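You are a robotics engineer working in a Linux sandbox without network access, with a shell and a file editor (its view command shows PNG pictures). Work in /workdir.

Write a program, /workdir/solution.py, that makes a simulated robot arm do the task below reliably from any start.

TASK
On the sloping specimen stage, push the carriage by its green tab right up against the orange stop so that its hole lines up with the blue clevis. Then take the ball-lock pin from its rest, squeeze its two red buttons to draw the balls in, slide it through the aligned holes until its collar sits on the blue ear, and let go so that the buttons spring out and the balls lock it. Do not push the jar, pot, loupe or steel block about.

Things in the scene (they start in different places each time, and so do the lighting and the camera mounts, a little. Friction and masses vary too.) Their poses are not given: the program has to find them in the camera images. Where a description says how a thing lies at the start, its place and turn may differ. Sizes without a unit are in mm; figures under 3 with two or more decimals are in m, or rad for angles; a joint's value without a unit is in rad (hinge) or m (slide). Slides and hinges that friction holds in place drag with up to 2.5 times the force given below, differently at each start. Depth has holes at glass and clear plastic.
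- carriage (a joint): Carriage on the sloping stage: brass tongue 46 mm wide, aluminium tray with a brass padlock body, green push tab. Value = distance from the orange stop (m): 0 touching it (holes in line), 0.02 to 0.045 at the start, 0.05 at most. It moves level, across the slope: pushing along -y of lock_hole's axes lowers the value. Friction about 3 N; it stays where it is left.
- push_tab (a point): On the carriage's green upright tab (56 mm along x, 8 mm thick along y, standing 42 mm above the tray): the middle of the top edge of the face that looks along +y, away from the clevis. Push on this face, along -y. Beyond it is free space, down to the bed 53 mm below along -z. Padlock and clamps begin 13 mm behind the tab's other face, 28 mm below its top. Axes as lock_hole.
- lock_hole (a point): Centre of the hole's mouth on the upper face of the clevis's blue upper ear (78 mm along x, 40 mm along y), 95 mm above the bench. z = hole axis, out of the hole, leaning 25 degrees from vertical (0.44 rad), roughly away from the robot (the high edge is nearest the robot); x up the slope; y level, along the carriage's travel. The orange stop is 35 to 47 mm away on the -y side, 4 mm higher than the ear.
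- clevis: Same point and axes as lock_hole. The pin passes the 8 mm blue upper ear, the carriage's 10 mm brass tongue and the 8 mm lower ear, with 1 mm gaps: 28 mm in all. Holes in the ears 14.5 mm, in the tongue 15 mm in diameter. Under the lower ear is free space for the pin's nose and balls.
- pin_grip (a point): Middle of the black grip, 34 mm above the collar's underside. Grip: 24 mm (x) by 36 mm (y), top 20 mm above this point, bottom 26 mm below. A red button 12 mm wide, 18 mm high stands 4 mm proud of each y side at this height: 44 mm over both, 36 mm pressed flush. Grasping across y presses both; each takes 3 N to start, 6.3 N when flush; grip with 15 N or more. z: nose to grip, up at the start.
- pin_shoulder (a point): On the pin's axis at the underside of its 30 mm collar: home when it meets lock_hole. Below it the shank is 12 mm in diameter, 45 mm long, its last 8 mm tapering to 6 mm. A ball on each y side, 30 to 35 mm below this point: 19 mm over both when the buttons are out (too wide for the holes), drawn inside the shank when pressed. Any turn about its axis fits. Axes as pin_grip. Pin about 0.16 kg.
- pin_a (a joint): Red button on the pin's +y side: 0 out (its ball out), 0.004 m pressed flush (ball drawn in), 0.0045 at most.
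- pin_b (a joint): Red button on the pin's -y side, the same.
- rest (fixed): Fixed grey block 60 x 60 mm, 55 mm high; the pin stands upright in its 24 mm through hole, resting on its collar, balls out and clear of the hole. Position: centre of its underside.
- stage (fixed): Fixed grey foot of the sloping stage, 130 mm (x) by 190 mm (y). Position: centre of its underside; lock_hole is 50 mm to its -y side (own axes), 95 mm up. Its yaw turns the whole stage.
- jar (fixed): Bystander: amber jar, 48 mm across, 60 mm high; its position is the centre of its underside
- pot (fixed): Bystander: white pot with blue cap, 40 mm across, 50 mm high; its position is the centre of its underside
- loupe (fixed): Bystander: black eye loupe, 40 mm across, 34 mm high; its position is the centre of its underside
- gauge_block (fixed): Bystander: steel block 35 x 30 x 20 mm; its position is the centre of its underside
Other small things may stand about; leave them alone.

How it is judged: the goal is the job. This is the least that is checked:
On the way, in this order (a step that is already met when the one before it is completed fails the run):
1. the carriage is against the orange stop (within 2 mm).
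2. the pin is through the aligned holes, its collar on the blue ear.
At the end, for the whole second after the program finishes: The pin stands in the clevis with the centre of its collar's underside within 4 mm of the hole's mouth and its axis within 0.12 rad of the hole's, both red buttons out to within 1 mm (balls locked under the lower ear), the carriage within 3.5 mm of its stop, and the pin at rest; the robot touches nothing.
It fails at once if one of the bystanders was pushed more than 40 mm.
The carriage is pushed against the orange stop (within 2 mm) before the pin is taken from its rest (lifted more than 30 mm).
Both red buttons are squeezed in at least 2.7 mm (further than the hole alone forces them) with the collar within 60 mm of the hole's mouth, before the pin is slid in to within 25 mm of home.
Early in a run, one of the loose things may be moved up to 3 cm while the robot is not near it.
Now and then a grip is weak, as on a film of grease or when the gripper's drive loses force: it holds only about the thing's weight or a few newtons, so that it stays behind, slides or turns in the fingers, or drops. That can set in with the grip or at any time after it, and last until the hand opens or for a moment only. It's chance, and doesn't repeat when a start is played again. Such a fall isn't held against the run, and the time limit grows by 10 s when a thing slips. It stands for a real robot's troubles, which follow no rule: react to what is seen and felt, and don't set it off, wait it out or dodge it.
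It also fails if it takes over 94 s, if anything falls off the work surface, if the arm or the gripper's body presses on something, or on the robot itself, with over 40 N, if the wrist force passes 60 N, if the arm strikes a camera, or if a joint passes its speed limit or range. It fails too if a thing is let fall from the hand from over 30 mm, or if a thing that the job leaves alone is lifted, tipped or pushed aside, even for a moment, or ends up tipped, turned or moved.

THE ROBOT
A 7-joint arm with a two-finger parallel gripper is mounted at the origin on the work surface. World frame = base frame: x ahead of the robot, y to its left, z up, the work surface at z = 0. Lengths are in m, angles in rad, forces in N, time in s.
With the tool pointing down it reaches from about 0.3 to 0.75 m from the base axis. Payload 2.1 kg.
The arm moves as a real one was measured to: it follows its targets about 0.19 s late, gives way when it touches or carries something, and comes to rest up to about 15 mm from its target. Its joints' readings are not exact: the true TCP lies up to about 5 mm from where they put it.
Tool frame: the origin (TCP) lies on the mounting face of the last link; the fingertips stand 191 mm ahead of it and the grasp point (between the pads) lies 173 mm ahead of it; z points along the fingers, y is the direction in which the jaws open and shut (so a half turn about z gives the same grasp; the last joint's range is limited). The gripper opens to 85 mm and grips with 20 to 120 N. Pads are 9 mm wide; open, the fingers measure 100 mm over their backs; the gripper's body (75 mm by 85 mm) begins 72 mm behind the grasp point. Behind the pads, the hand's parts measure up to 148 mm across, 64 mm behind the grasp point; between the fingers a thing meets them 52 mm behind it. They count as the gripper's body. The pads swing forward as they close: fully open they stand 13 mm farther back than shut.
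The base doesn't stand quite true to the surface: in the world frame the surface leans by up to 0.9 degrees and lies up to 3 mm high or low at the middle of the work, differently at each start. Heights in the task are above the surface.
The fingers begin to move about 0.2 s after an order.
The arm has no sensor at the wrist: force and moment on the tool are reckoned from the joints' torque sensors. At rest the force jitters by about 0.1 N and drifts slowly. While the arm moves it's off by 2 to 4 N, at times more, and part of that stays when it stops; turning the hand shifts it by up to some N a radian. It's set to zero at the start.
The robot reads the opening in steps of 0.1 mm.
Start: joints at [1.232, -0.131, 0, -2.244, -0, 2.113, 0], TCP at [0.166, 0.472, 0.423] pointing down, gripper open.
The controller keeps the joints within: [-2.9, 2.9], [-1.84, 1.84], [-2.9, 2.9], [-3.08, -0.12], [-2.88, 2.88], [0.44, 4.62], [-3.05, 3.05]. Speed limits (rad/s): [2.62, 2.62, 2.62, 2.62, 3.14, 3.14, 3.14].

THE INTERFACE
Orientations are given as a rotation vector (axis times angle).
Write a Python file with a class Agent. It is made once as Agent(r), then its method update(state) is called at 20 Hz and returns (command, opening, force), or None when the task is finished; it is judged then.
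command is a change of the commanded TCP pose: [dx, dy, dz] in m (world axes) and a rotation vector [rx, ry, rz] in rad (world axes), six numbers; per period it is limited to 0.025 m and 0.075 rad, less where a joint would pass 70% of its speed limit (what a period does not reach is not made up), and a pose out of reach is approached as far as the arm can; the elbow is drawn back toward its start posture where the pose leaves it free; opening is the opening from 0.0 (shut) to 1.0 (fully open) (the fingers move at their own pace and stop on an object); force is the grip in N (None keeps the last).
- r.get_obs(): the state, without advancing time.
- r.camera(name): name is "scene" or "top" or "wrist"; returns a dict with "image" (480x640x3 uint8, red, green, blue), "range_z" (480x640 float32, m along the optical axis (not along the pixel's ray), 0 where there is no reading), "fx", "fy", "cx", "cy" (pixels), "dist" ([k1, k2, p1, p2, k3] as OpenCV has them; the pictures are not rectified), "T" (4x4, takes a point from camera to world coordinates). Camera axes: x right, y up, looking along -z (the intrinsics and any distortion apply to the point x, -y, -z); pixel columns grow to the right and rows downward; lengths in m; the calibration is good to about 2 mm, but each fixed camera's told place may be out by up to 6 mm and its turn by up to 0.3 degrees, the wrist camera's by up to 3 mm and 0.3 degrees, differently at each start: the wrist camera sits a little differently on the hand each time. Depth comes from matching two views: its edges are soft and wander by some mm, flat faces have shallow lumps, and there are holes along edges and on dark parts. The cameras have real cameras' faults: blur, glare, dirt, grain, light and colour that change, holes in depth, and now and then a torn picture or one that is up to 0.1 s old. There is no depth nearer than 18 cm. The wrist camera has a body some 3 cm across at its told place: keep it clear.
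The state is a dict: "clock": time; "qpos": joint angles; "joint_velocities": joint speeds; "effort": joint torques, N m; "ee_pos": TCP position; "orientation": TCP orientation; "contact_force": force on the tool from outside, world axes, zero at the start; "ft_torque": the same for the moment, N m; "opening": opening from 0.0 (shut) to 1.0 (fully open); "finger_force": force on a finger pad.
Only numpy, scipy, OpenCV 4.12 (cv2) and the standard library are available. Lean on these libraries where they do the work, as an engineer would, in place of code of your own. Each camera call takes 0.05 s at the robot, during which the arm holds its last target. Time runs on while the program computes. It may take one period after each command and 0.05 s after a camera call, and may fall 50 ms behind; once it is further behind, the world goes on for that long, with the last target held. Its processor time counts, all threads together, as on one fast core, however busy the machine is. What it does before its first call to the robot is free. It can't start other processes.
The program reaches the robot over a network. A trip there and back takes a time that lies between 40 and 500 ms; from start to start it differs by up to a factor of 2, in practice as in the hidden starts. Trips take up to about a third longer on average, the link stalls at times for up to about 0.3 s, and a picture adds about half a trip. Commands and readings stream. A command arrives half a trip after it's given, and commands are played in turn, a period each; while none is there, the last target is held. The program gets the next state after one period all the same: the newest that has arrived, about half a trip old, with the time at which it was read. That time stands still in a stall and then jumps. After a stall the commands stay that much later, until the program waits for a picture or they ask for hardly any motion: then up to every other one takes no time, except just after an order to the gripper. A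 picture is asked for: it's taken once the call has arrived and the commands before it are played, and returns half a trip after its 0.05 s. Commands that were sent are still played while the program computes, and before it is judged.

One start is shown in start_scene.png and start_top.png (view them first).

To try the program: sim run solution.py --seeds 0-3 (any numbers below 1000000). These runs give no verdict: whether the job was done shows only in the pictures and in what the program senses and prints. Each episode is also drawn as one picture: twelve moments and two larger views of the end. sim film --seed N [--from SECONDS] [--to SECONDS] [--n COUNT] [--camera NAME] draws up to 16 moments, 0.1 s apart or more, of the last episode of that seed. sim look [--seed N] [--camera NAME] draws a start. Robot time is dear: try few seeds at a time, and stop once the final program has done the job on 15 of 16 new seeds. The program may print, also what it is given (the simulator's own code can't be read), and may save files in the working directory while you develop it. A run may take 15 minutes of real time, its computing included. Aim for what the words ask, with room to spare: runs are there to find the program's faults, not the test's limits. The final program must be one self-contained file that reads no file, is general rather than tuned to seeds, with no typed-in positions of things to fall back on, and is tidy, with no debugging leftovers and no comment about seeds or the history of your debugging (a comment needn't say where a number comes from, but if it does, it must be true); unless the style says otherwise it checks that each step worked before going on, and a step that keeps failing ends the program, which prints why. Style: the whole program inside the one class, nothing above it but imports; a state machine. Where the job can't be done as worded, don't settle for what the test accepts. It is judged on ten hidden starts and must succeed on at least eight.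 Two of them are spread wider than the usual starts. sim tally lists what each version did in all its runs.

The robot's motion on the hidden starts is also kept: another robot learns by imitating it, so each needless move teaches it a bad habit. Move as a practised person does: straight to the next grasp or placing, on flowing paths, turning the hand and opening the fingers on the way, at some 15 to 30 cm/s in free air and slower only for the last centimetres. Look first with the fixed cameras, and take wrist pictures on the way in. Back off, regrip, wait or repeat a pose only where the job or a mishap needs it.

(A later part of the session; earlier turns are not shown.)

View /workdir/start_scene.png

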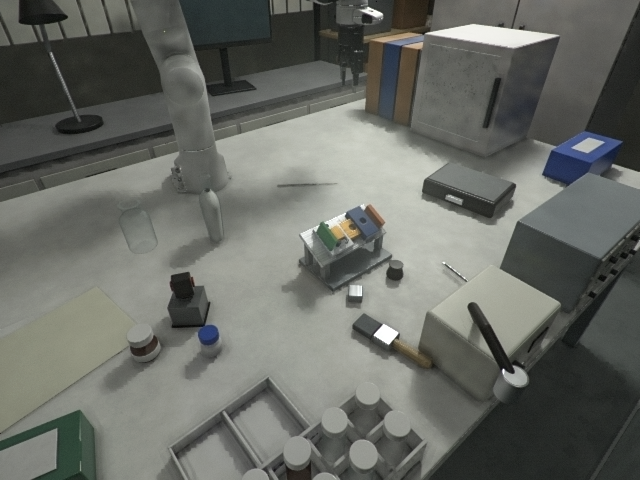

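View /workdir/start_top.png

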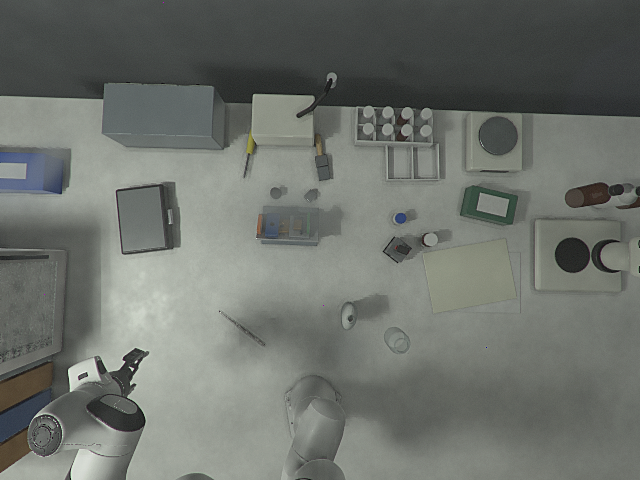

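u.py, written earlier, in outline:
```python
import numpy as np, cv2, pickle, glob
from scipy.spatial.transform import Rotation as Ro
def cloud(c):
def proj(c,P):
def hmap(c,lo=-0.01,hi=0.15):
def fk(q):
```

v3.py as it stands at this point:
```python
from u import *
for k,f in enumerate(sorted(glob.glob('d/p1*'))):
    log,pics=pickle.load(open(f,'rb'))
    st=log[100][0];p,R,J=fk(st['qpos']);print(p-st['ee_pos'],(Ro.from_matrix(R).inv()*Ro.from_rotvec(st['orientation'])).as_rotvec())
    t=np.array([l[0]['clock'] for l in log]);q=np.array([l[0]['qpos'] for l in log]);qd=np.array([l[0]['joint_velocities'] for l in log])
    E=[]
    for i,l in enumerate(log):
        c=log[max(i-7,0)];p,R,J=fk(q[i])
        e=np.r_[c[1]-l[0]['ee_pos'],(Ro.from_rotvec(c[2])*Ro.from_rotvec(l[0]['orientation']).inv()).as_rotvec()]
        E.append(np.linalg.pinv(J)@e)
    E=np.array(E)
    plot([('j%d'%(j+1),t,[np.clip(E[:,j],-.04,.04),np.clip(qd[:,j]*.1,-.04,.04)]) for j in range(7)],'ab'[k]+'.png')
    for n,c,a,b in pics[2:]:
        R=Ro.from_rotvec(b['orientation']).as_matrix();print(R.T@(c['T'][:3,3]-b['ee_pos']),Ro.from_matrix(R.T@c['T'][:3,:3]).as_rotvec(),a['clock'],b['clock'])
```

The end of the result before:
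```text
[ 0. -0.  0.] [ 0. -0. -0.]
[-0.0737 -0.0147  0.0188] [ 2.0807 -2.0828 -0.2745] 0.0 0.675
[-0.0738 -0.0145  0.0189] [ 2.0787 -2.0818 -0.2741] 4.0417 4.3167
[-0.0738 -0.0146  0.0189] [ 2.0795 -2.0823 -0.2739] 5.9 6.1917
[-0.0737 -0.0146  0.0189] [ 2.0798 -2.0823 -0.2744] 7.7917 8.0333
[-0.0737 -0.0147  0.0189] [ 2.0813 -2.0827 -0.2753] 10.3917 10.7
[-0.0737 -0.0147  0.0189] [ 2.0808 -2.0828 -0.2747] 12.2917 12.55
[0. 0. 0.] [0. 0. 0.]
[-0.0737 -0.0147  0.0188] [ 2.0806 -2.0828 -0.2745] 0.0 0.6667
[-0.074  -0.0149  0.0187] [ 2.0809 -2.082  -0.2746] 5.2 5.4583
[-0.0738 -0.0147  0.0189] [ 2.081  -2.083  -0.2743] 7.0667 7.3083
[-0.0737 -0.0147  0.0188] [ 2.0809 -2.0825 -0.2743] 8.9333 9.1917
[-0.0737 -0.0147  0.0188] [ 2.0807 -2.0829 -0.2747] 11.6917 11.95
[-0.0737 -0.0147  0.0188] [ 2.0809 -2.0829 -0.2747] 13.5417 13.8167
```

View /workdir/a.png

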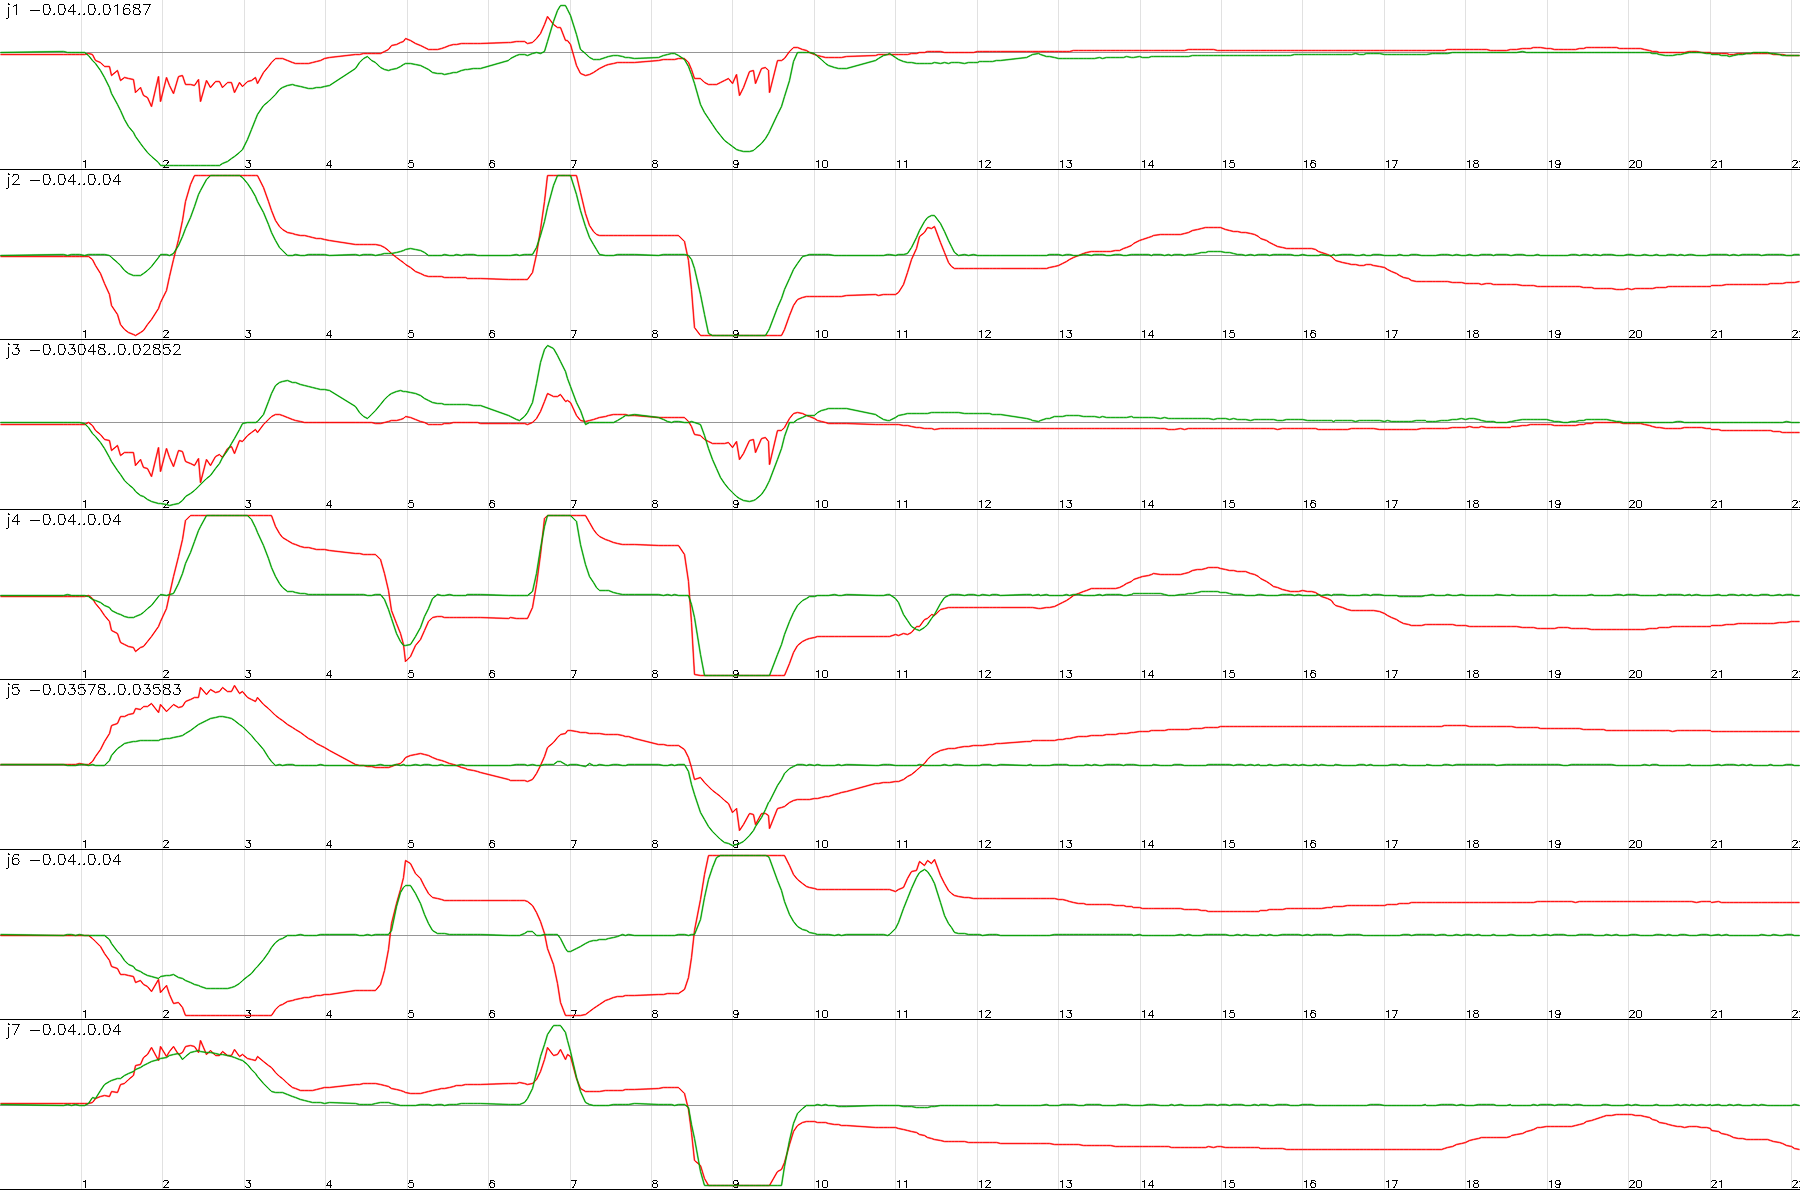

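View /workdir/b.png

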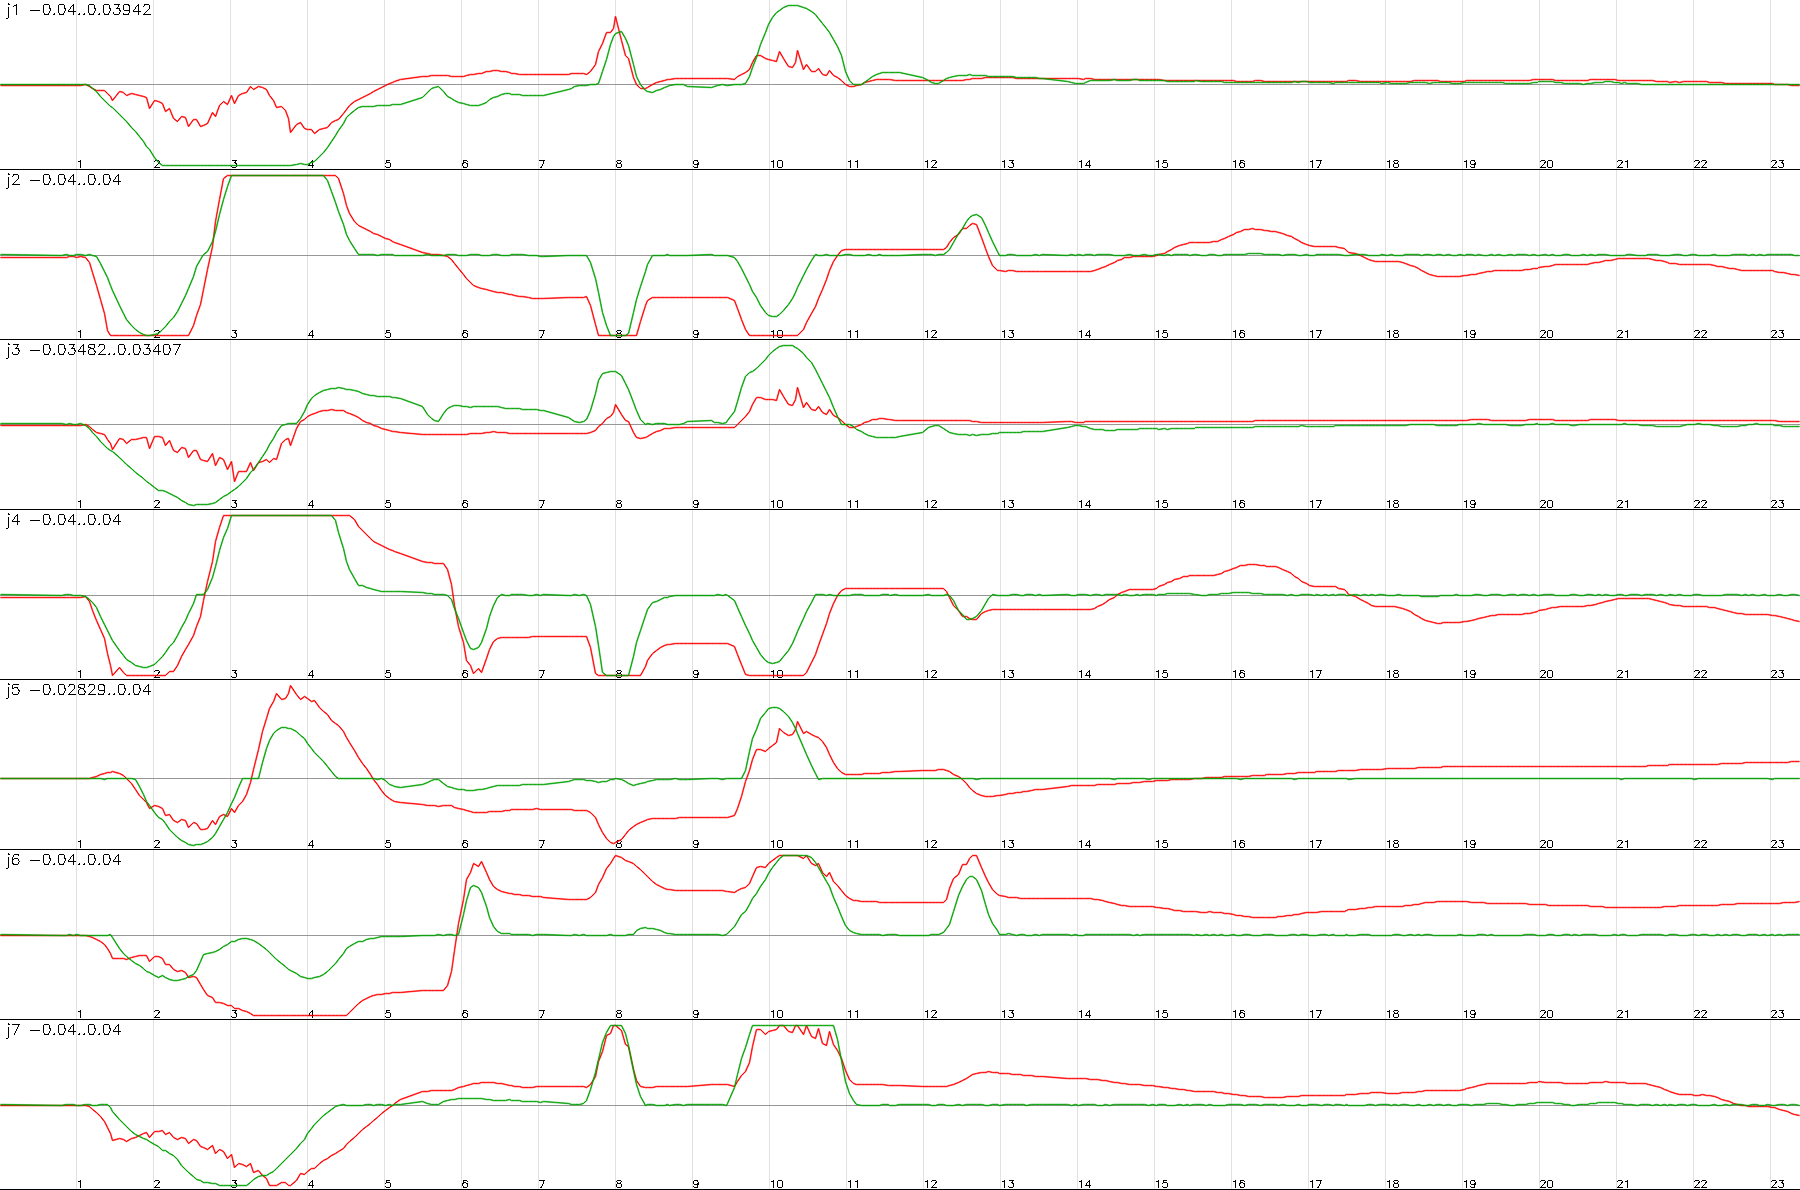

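```bash
cd /workdir; cat > arm.py <<'E'
from u import *
from scipy.optimize import least_squares
Q0=np.array([1.232,-.131,0,-2.244,0,2.113,0])
def mass(q):
    T=np.eye(4);Z=[];O=[];M=np.zeros((7,7))
    ms=[4.9,.65,3.2,3.6,1.2,1.7,1.9];cs=[(0,0,-.05),(0,-.03,0),(.03,.04,-.07),(-.05,.1,.03),(0,.04,-.04),(.06,-.01,-.01),(0,0,.13)];I=[.02,.02,.02,.02,.02,.004,.004]
    for i,((a,d,al),t) in enumerate(zip(DH,q)):
        ca,sa,c,s=np.cos(al),np.sin(al),np.cos(t),np.sin(t)
        T=T@np.array([[c,-s,0,a],[s*ca,c*ca,-sa,-d*sa],[s*sa,c*sa,ca,d*ca],[0,0,0,1]]);Z.append(T[:3,2]);O.append(T[:3,3])
        Jv=np.cross(Z,T[:3,:3]@cs[i]+T[:3,3]-np.array(O));Jw=np.array(Z);M[:i+1,:i+1]+=ms[i]*Jv@Jv.T+I[i]*Jw@Jw.T
    return M
def ik(q,p,R,g):
    for it in range(3):
        p0,R0,J=fk(q);Jp=np.linalg.pinv(J)
        q=q+Jp@np.r_[p-p0,Ro.from_matrix(R@R0.T).as_rotvec()]+(g*(np.eye(7)-Jp@J)@(Q0-q) if it==0 else 0)
    return q
def gains(x,J):
    K=np.diag(x[0:7])+J.T@np.diag(np.repeat(x[7:9],3))@J
    B=np.diag(x[9:16])+J.T@np.diag(np.repeat(x[16:18],3))@J
    return K,B
def step(q,v,qt,K,B,M,f,dt,ext=0):
    A=M+dt*B+dt*dt*K; b=M@v+dt*(K@(qt-q)+ext); v=v.copy()
    for it in range(5):
        for j in range(7):
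            r=b[j]-A[j]@v+A[j,j]*v[j]; v[j]=np.sign(r)*max(abs(r)-dt*f[j],0)/A[j,j]
    return q+dt*v,v
X0=np.r_[40,30,50,25,35,25,10,750,15,4,6,5,5,3,2,1,37,2,.5,1.,.5,1.,.7,.5,.3,.1]
if __name__=='__main__':
    D=[]
    for f in sorted(glob.glob('d/p1*')):
        log,pics=pickle.load(open(f,'rb'))
        t=np.array([l[0]['clock'] for l in log]);q=np.array([l[0]['qpos'] for l in log])
        best=None
        for g in (.02,.03,.04,.05,.07,.1):
            qt=[Q0]
            for l in log: qt.append(ik(qt[-1],l[1],Ro.from_rotvec(l[2]).as_matrix(),g))
            qt=np.array(qt[1:]);e=np.abs(qt[:-7,2]-q[7:,2]).mean();print(g,e)
            if best is None or e<best[0]:best=(e,qt)
        # issue time of each command
        ti=np.zeros(len(t));seg=np.r_[0,np.where(np.diff(t)>.2)[0]+1,len(t)]
        for a,b in zip(seg[:-1],seg[1:]): ti[a:b]=np.median(t[a:b]-.05*np.arange(b-a))+.05*np.arange(b-a)
        ts=np.arange(.5,t[-1],.025);qs=np.array([np.interp(ts,t,q[:,j]) for j in range(7)]).T
        D.append((t,q,ti,best[1],ts,[fk(a)[2] for a in qs],[mass(a) for a in qs],qs))
    def sim(y):
        x=X0*np.exp(y[:26]);out=[]
        for k,(t,q,ti,qt,ts,Js,Ms,qs) in enumerate(D):
            T=np.array([np.interp(ts-.17-y[26+k]*.1,ti,qt[:,j]) for j in range(7)]).T
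            a=q[0].copy();v=np.zeros(7);E=[]
            for i in range(len(ts)):
                K,B=gains(x,Js[i]);a,v=step(a,v,T[i],K,B,Ms[i]+x[25]*np.eye(7),x[18:25],.025);E.append(Js[i]@(a-qs[i])*[1,1,1,.25,.25,.1])
            out.append(np.array(E)*1e3)
        return out
    from multiprocessing import Pool
    def res(y): return np.r_[np.concatenate([o[::2].ravel() for o in sim(y)]),y*3]
    with Pool(4) as P:
        def jac(y):
            r=P.map(res,[y]+[y+.02*e for e in np.eye(28)]);return (np.array(r[1:])-r[0]).T/.02
        s=least_squares(res,np.zeros(28),jac,loss='soft_l1',f_scale=.7,max_nfev=15)
    print(X0*np.exp(s.x[:26]),s.x[26:]);np.save('arm.npy',X0*np.exp(s.x[:26]))
    for o in sim(s.x):print(np.median(abs(o),0),o.std(0))
E
time OMP_NUM_THREADS=1 python3 arm.py
```

```text
0.02 0.48780388989010554
0.03 0.48652097847400355
0.04 0.48592577642660645
0.05 0.48557993650010217
0.07 0.4851957706142857
0.1 0.48491965455933334
0.02 0.4075568715628545
0.03 0.4070105859218534
0.04 0.4070023299399028
0.05 0.407006991693741
0.07 0.40693895236405475
0.1 0.4067758979706854
[ 22.3466  39.8072  41.198   27.4784  23.245   20.1036   9.758  545.9068  19.0209   5.4915   9.1194   5.4266   6.309    4.7361   2.0401   1.4309  53.8687
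   2.5341   0.682    1.2695   0.3772   1.0556   0.3985   0.6002   0.2462   0.089 ] [1.0126 0.9116]
[ 0.7328  1.1974 10.5512  1.5076  5.2775  0.2857] [1.0042 1.476  8.0271 2.2153 4.279  0.3652]
[0.8431 0.8503 3.9428 0.6385 2.5968 0.3922] [0.9118 1.2995 4.0395 1.7648 2.1295 0.5957]

real	0m22.173s
user	1m6.544s
sys	0m0.121s
```

```bash
cd /workdir; cat > v4.py <<'E'
import arm
from arm import *
for f in sorted(glob.glob('d/p1*')):
    log,pics=pickle.load(open(f,'rb'));q=np.array([l[0]['qpos'] for l in log]);print(q[::40,2])
    for W in ([0,0,1,0,0,0,0],[0,1,1,1,1,1,0],[0,1,1,1,0,0,0],[0,0,1,0,1,0,0]):
      for g in (.02,.05,.075,.1,.15):
        qt=[Q0]
        for l in log: qt.append(ik(qt[-1],l[1],Ro.from_rotvec(l[2]).as_matrix(),g*np.array(W)[None,:]))
        qt=np.array(qt[1:]);print(W,g,np.abs(qt[:-7,2]-q[7:,2]).mean().round(4))
E
python3 v4.py
```

```text
[ 0.     -0.357  -0.1926  0.0155 -0.1738 -0.112  -0.0621 -0.0389 -0.0254 -0.0137 -0.0137]
[0, 0, 1, 0, 0, 0, 0] 0.02 0.0836
[0, 0, 1, 0, 0, 0, 0] 0.05 0.0265
[0, 0, 1, 0, 0, 0, 0] 0.075 0.0465
[0, 0, 1, 0, 0, 0, 0] 0.1 0.0581
[0, 0, 1, 0, 0, 0, 0] 0.15 0.0702
[0, 1, 1, 1, 1, 1, 0] 0.02 0.0524
[0, 1, 1, 1, 1, 1, 0] 0.05 0.0416
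[0, 1, 1, 1, 1, 1, 0] 0.075 0.063
[0, 1, 1, 1, 1, 1, 0] 0.1 0.0738
[0, 1, 1, 1, 1, 1, 0] 0.15 0.0849
[0, 1, 1, 1, 0, 0, 0] 0.02 0.0761
[0, 1, 1, 1, 0, 0, 0] 0.05 0.0276
[0, 1, 1, 1, 0, 0, 0] 0.075 0.048
[0, 1, 1, 1, 0, 0, 0] 0.1 0.0592
[0, 1, 1, 1, 0, 0, 0] 0.15 0.0709
[0, 0, 1, 0, 1, 0, 0] 0.02 0.0641
[0, 0, 1, 0, 1, 0, 0] 0.05 0.0349
[0, 0, 1, 0, 1, 0, 0] 0.075 0.0576
[0, 0, 1, 0, 1, 0, 0] 0.1 0.0691
[0, 0, 1, 0, 1, 0, 0] 0.15 0.0806
[ 0.     -0.3725 -0.4482 -0.2684 -0.1254  0.1774  0.0899  0.0513  0.0345  0.0283  0.0219]
[0, 0, 1, 0, 0, 0, 0] 0.02 0.0528
[0, 0, 1, 0, 0, 0, 0] 0.05 0.0484
[0, 0, 1, 0, 0, 0, 0] 0.075 0.0807
[0, 0, 1, 0, 0, 0, 0] 0.1 0.0982
[0, 0, 1, 0, 0, 0, 0] 0.15 0.1158
[0, 1, 1, 1, 1, 1, 0] 0.02 0.0415
[0, 1, 1, 1, 1, 1, 0] 0.05 0.0453
[0, 1, 1, 1, 1, 1, 0] 0.075 0.0713
[0, 1, 1, 1, 1, 1, 0] 0.1 0.085
[0, 1, 1, 1, 1, 1, 0] 0.15 0.0992
[0, 1, 1, 1, 0, 0, 0] 0.02 0.0364
[0, 1, 1, 1, 0, 0, 0] 0.05 0.0547
[0, 1, 1, 1, 0, 0, 0] 0.075 0.0844
[0, 1, 1, 1, 0, 0, 0] 0.1 0.1
[0, 1, 1, 1, 0, 0, 0] 0.15 0.1159
[0, 0, 1, 0, 1, 0, 0] 0.02 0.0585
[0, 0, 1, 0, 1, 0, 0] 0.05 0.0407
[0, 0, 1, 0, 1, 0, 0] 0.075 0.07
[0, 0, 1, 0, 1, 0, 0] 0.1 0.0855
[0, 0, 1, 0, 1, 0, 0] 0.15 0.1012
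```

```bash
cd /workdir; python3 - <<'E'
s=open('arm.py').read()
s=s.replace("@(Q0-q) if","@((Q0-q)*[0,1,1,1,1,1,0]) if").replace("(.02,.03,.04,.05,.07,.1)","(.025,.03,.035)")
s=s.replace("Js[i]@(a-qs[i])*[1,1,1,.25,.25,.1])","Js[i]@(a-qs[i])*[1,1,1,.25,.25,.1])")
s=s.replace("        # issue time","""        qt=[]
        for i,l in enumerate(log):
            a=q[min(i+7,len(q)-1)]
            for _ in range(2):a=ik(a,l[1],Ro.from_rotvec(l[2]).as_matrix(),0)
            qt.append(a)
        best=(0,np.array(qt))
        # issue time""")
s=s.replace("E.append(Js[i]@(a-qs[i])*[1,1,1,.25,.25,.1])","a=a+.1*Ns[i]@(qs[i]-a);E.append(Js[i]@(a-qs[i])*[1,1,1,.25,.25,.1])").replace("v=np.zeros(7);E=[]","v=np.zeros(7);E=[];Ns=np.eye(7)-np.linalg.pinv(Js)@np.array(Js)")
open('arm.py','w').write(s)
E
time OMP_NUM_THREADS=1 python3 arm.py
```

```text
0.025 0.02256208425255093
0.03 0.007280891834021204
0.035 0.01518266580560148
0.025 0.02168357160558385
0.03 0.010514390290285608
0.035 0.018091436968818386
[ 54.3359  27.9425 272.2776  24.9047  36.426   26.8279   9.3787 367.6394   6.651    8.9796   5.8485  34.2415   6.3627   4.5504   2.3658   1.0189  26.9468
   0.7993   0.1779   0.5609   0.0723   0.6424   0.6655   0.7109   0.2099   0.0443] [1.1385 1.0561]
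[0.351  0.411  1.7679 0.7032 0.257  0.2031] [0.9308 1.0688 0.9147 0.5048 0.3438 0.2363]
[0.26   1.1668 1.7758 0.6559 0.2521 0.1979] [1.1121 0.8924 1.3415 0.5744 0.4595 0.1489]

real	0m22.422s
user	1m8.192s
sys	0m0.167s
```

```bash
cd /workdir; python3 - <<'E'
s=open('arm.py').read()
s=s.replace("        best=(0,np.array(qt))\n","").replace("a=a+.1*Ns[i]@(qs[i]-a);","").replace("(.025,.03,.035)","(.028,.029,.03)")
s=s.replace("qt.append(ik(qt[-1],l[1],","qt.append(ik(qt[-1],l[1]+fk(Q0)[0]-log[0][0]['ee_pos'],").replace("qt.append(ik(qt[-1],l[1]+fk(Q0)[0]-log[0][0]['ee_pos'],Ro.from_rotvec(l[2]).as_matrix(),g))","qt.append(ik(qt[-1],l[1]+fk(Q0)[0]-log[0][0]['ee_pos'],(Ro.from_rotvec(l[2])*Ro.from_rotvec(log[0][0]['orientation']).inv()).as_matrix()@fk(Q0)[1],g))")
s=s.replace("x[18:25],.025)","x[18:25],.025,Js[i][2]*y[28+k]*3)").replace("np.eye(28)","np.eye(30)").replace("np.zeros(28)","np.zeros(30)").replace("y*3]","y*6]").replace("ts-.17-","ts-.2-")
open('arm.py','w').write(s)
E
time OMP_NUM_THREADS=1 python3 arm.py
```

```text
0.028 0.012128371819921456
0.029 0.009438993895047765
0.03 0.0074481557135891805
0.028 0.013492018040565323
0.029 0.011258506810258773
0.03 0.010467569996295214
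[ 23.7915  14.6556  43.7047  33.784   35.4848  20.0048  10.0149 463.7811  22.0565   4.099    4.4476   6.1769   7.4482   3.2118   1.1839   1.1291  38.1871
   2.7732   0.505    0.7555   0.5372   0.8391   0.9738   0.7518   0.3626   0.0381] [ 0.8493  0.7517 -0.8082 -0.7846]
[0.6608 0.6313 0.3426 0.1927 0.1103 0.2324] [0.6437 0.9285 0.4623 0.3553 0.2317 0.156 ]
[0.5155 0.5425 0.2999 0.2385 0.1319 0.1624] [0.9534 0.8875 0.7103 0.3555 0.3532 0.153 ]

real	0m23.026s
user	1m13.801s
sys	0m0.120s
```

```bash
cd /workdir; cat > v5.py <<'E'
from u import *
out=[]
for k,f in enumerate(sorted(glob.glob('d/p1*'))):
    log,pics=pickle.load(open(f,'rb'))
    for n,c,a,b in pics[3:6]:
        P=cloud(c);im=c['image'].astype(np.float32);ok=c['range_z']>0
        blue=(im[...,2]>1.25*im[...,0])&(im[...,2]>1.15*im[...,1])&ok&(P[...,2]>.06)
        Q=P[cv2.erode(blue.astype(np.uint8),np.ones((9,9)))>0];m=np.ones(len(Q),bool)
        for t in (.004,.002,.001):
            c0=Q[m].mean(0);w,V=np.linalg.eigh(np.cov(Q[m].T));z=V[:,0]*np.sign(V[2,0]);d=(Q-c0)@z;m=abs(d)<t
        x=V[:,2]*np.sign(V[2,2]);y=np.cross(z,x);R=np.c_[x,y,z]
        print(c0,np.degrees(np.arccos(z[2])),np.degrees(np.arctan2(z[1],z[0])),y,d[m].std(),'cam',(c['T'][:3,3]-c0)@R)
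        L=(P-c0)@R
        g=(im[...,1]>1.25*im[...,0])&(im[...,1]>1.25*im[...,2])&ok
        print('  tab',np.percentile(L[g],[2,50,98],axis=0).T.ravel()*1e3,' hist z',[int(i) for i in np.where(np.histogram(L[ok&(abs(L[...,0])<.05)&(abs(L[...,1]-.05)<.1)][:,2],np.arange(-.0505,.05,.001))[0]>900)[0]-50])
        gy,gx=np.meshgrid(np.arange(.07,-.06,-.00025),np.arange(.05,-.05,-.00025))
        uv=proj(c,c0+gx.reshape(-1,1)*x+gy.reshape(-1,1)*y).reshape(*gx.shape,2).astype(np.float32)
        out.append(cv2.remap(c['image'][...,::-1],uv,None,cv2.INTER_CUBIC))
    for n,c,a,b in pics[6:8]:
        P=cloud(c);m=(c['range_z']>0)&(P[...,2]>.1)&(P[...,2]<.125)&(np.linalg.norm(P[...,:2]-b['ee_pos'][:2],axis=-1)<.05);c0=np.median(P[m],0);print('pin',c0,'table',np.median(P[...,2][(c['range_z']>0)&(np.linalg.norm(P[...,:2]-c0[:2],axis=-1)<.1)]))
        gy,gx=np.meshgrid(np.arange(-.065,.065,.00025),np.arange(-.05,.05,.00025))
        uv=proj(c,c0+np.c_[gx.ravel(),gy.ravel(),0*gx.ravel()]).reshape(*gx.shape,2).astype(np.float32)
        out.append((255*(cv2.remap(c['image'][...,::-1],uv,None,cv2.INTER_CUBIC)/255)**.6).astype(np.uint8))
out=[o[:400,:520] for o in out]
cv2.imwrite('a.png',np.vstack([np.hstack(out[:5]),np.hstack(out[5:])]))
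E
python3 v5.py
```

View /workdir/a.png

```text
[0.4716 0.2831 0.0989] 24.859878166173406 -18.48868401907135 [-0.413  -0.9095  0.0478] 0.0005038177437863712 cam [0.0727 0.1095 0.2858]
  tab [-41.4799 -12.1873  14.9088  99.8003 106.473  111.9603  -5.7297  32.1882  34.5888]  hist z [-21, -20, -19, -10, -9, -8, -1, 0, 1, 4, 5]
[0.4704 0.284  0.0997] 24.704478960252718 -17.753223529654417 [-0.2992 -0.9542 -0.0028] 0.0004933866726313267 cam [0.0832 0.0982 0.2403]
  tab [ -3.6556  15.5266  28.7399 103.172  106.0677 110.7995  15.4288  32.059   36.5219]  hist z [-21, -20, -19, -10, -9, -8, -1, 0, 1, 4, 5]
[0.4745 0.2833 0.0997] 24.751134215821686 -17.51544604335802 [-0.2667 -0.9636 -0.0164] 0.0004926816129835523 cam [ 0.0814 -0.021   0.2466]
  tab [-19.993    6.8164  34.0335  94.9869 103.1339 120.5316 -10.3375  15.6796  32.993 ]  hist z [-21, -20, -19, -10, -9, -8, -1, 0, 1, 4, 5]
pin [ 0.4595 -0.0833  0.1127] table 0.004271262163080547
pin [ 0.4587 -0.0815  0.1127] table 0.0042432114888048544
[ 0.4131 -0.2368  0.1019] 26.09423708481574 20.69141639965388 [ 0.3588 -0.9334 -0.0029] 0.0005033379883285947 cam [0.0835 0.0875 0.2827]
  tab [-119.7828   -0.779    25.6486  122.1219  126.3199  348.1294  -28.1891   31.0174   33.0792]  hist z [-21, -20, -19, -11, -10, -9, -1, 0, 1, 4]
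[ 0.4161 -0.2341  0.0999] 26.226013200565205 20.249820824255362 [ 0.3466 -0.938  -0.0003] 0.0004997337830328379 cam [0.0844 0.0892 0.2361]
  tab [-10.03    12.3478  27.8898 122.5179 126.074  132.9697  -0.7563  31.5459  39.1447]  hist z [-21, -20, -19, -11, -10, -9, -8, -1, 0, 1, 4, 5]
[ 0.4177 -0.2351  0.1012] 26.13170973894338 19.1348338337781 [ 0.2736 -0.9614  0.0278] 0.0004993876687970131 cam [ 0.0785 -0.0273  0.2519]
  tab [-38.0209  -9.1594  16.0942 120.3533 122.3216 134.78    -7.6606  20.2386  34.153 ]  hist z [-21, -20, -19, -10, -9, -8, -1, 0, 1, 4, 5]
pin [0.5101 0.1842 0.1109] table 0.002730809311490945
pin [0.5088 0.1863 0.1109] table 0.002680147147782419
```

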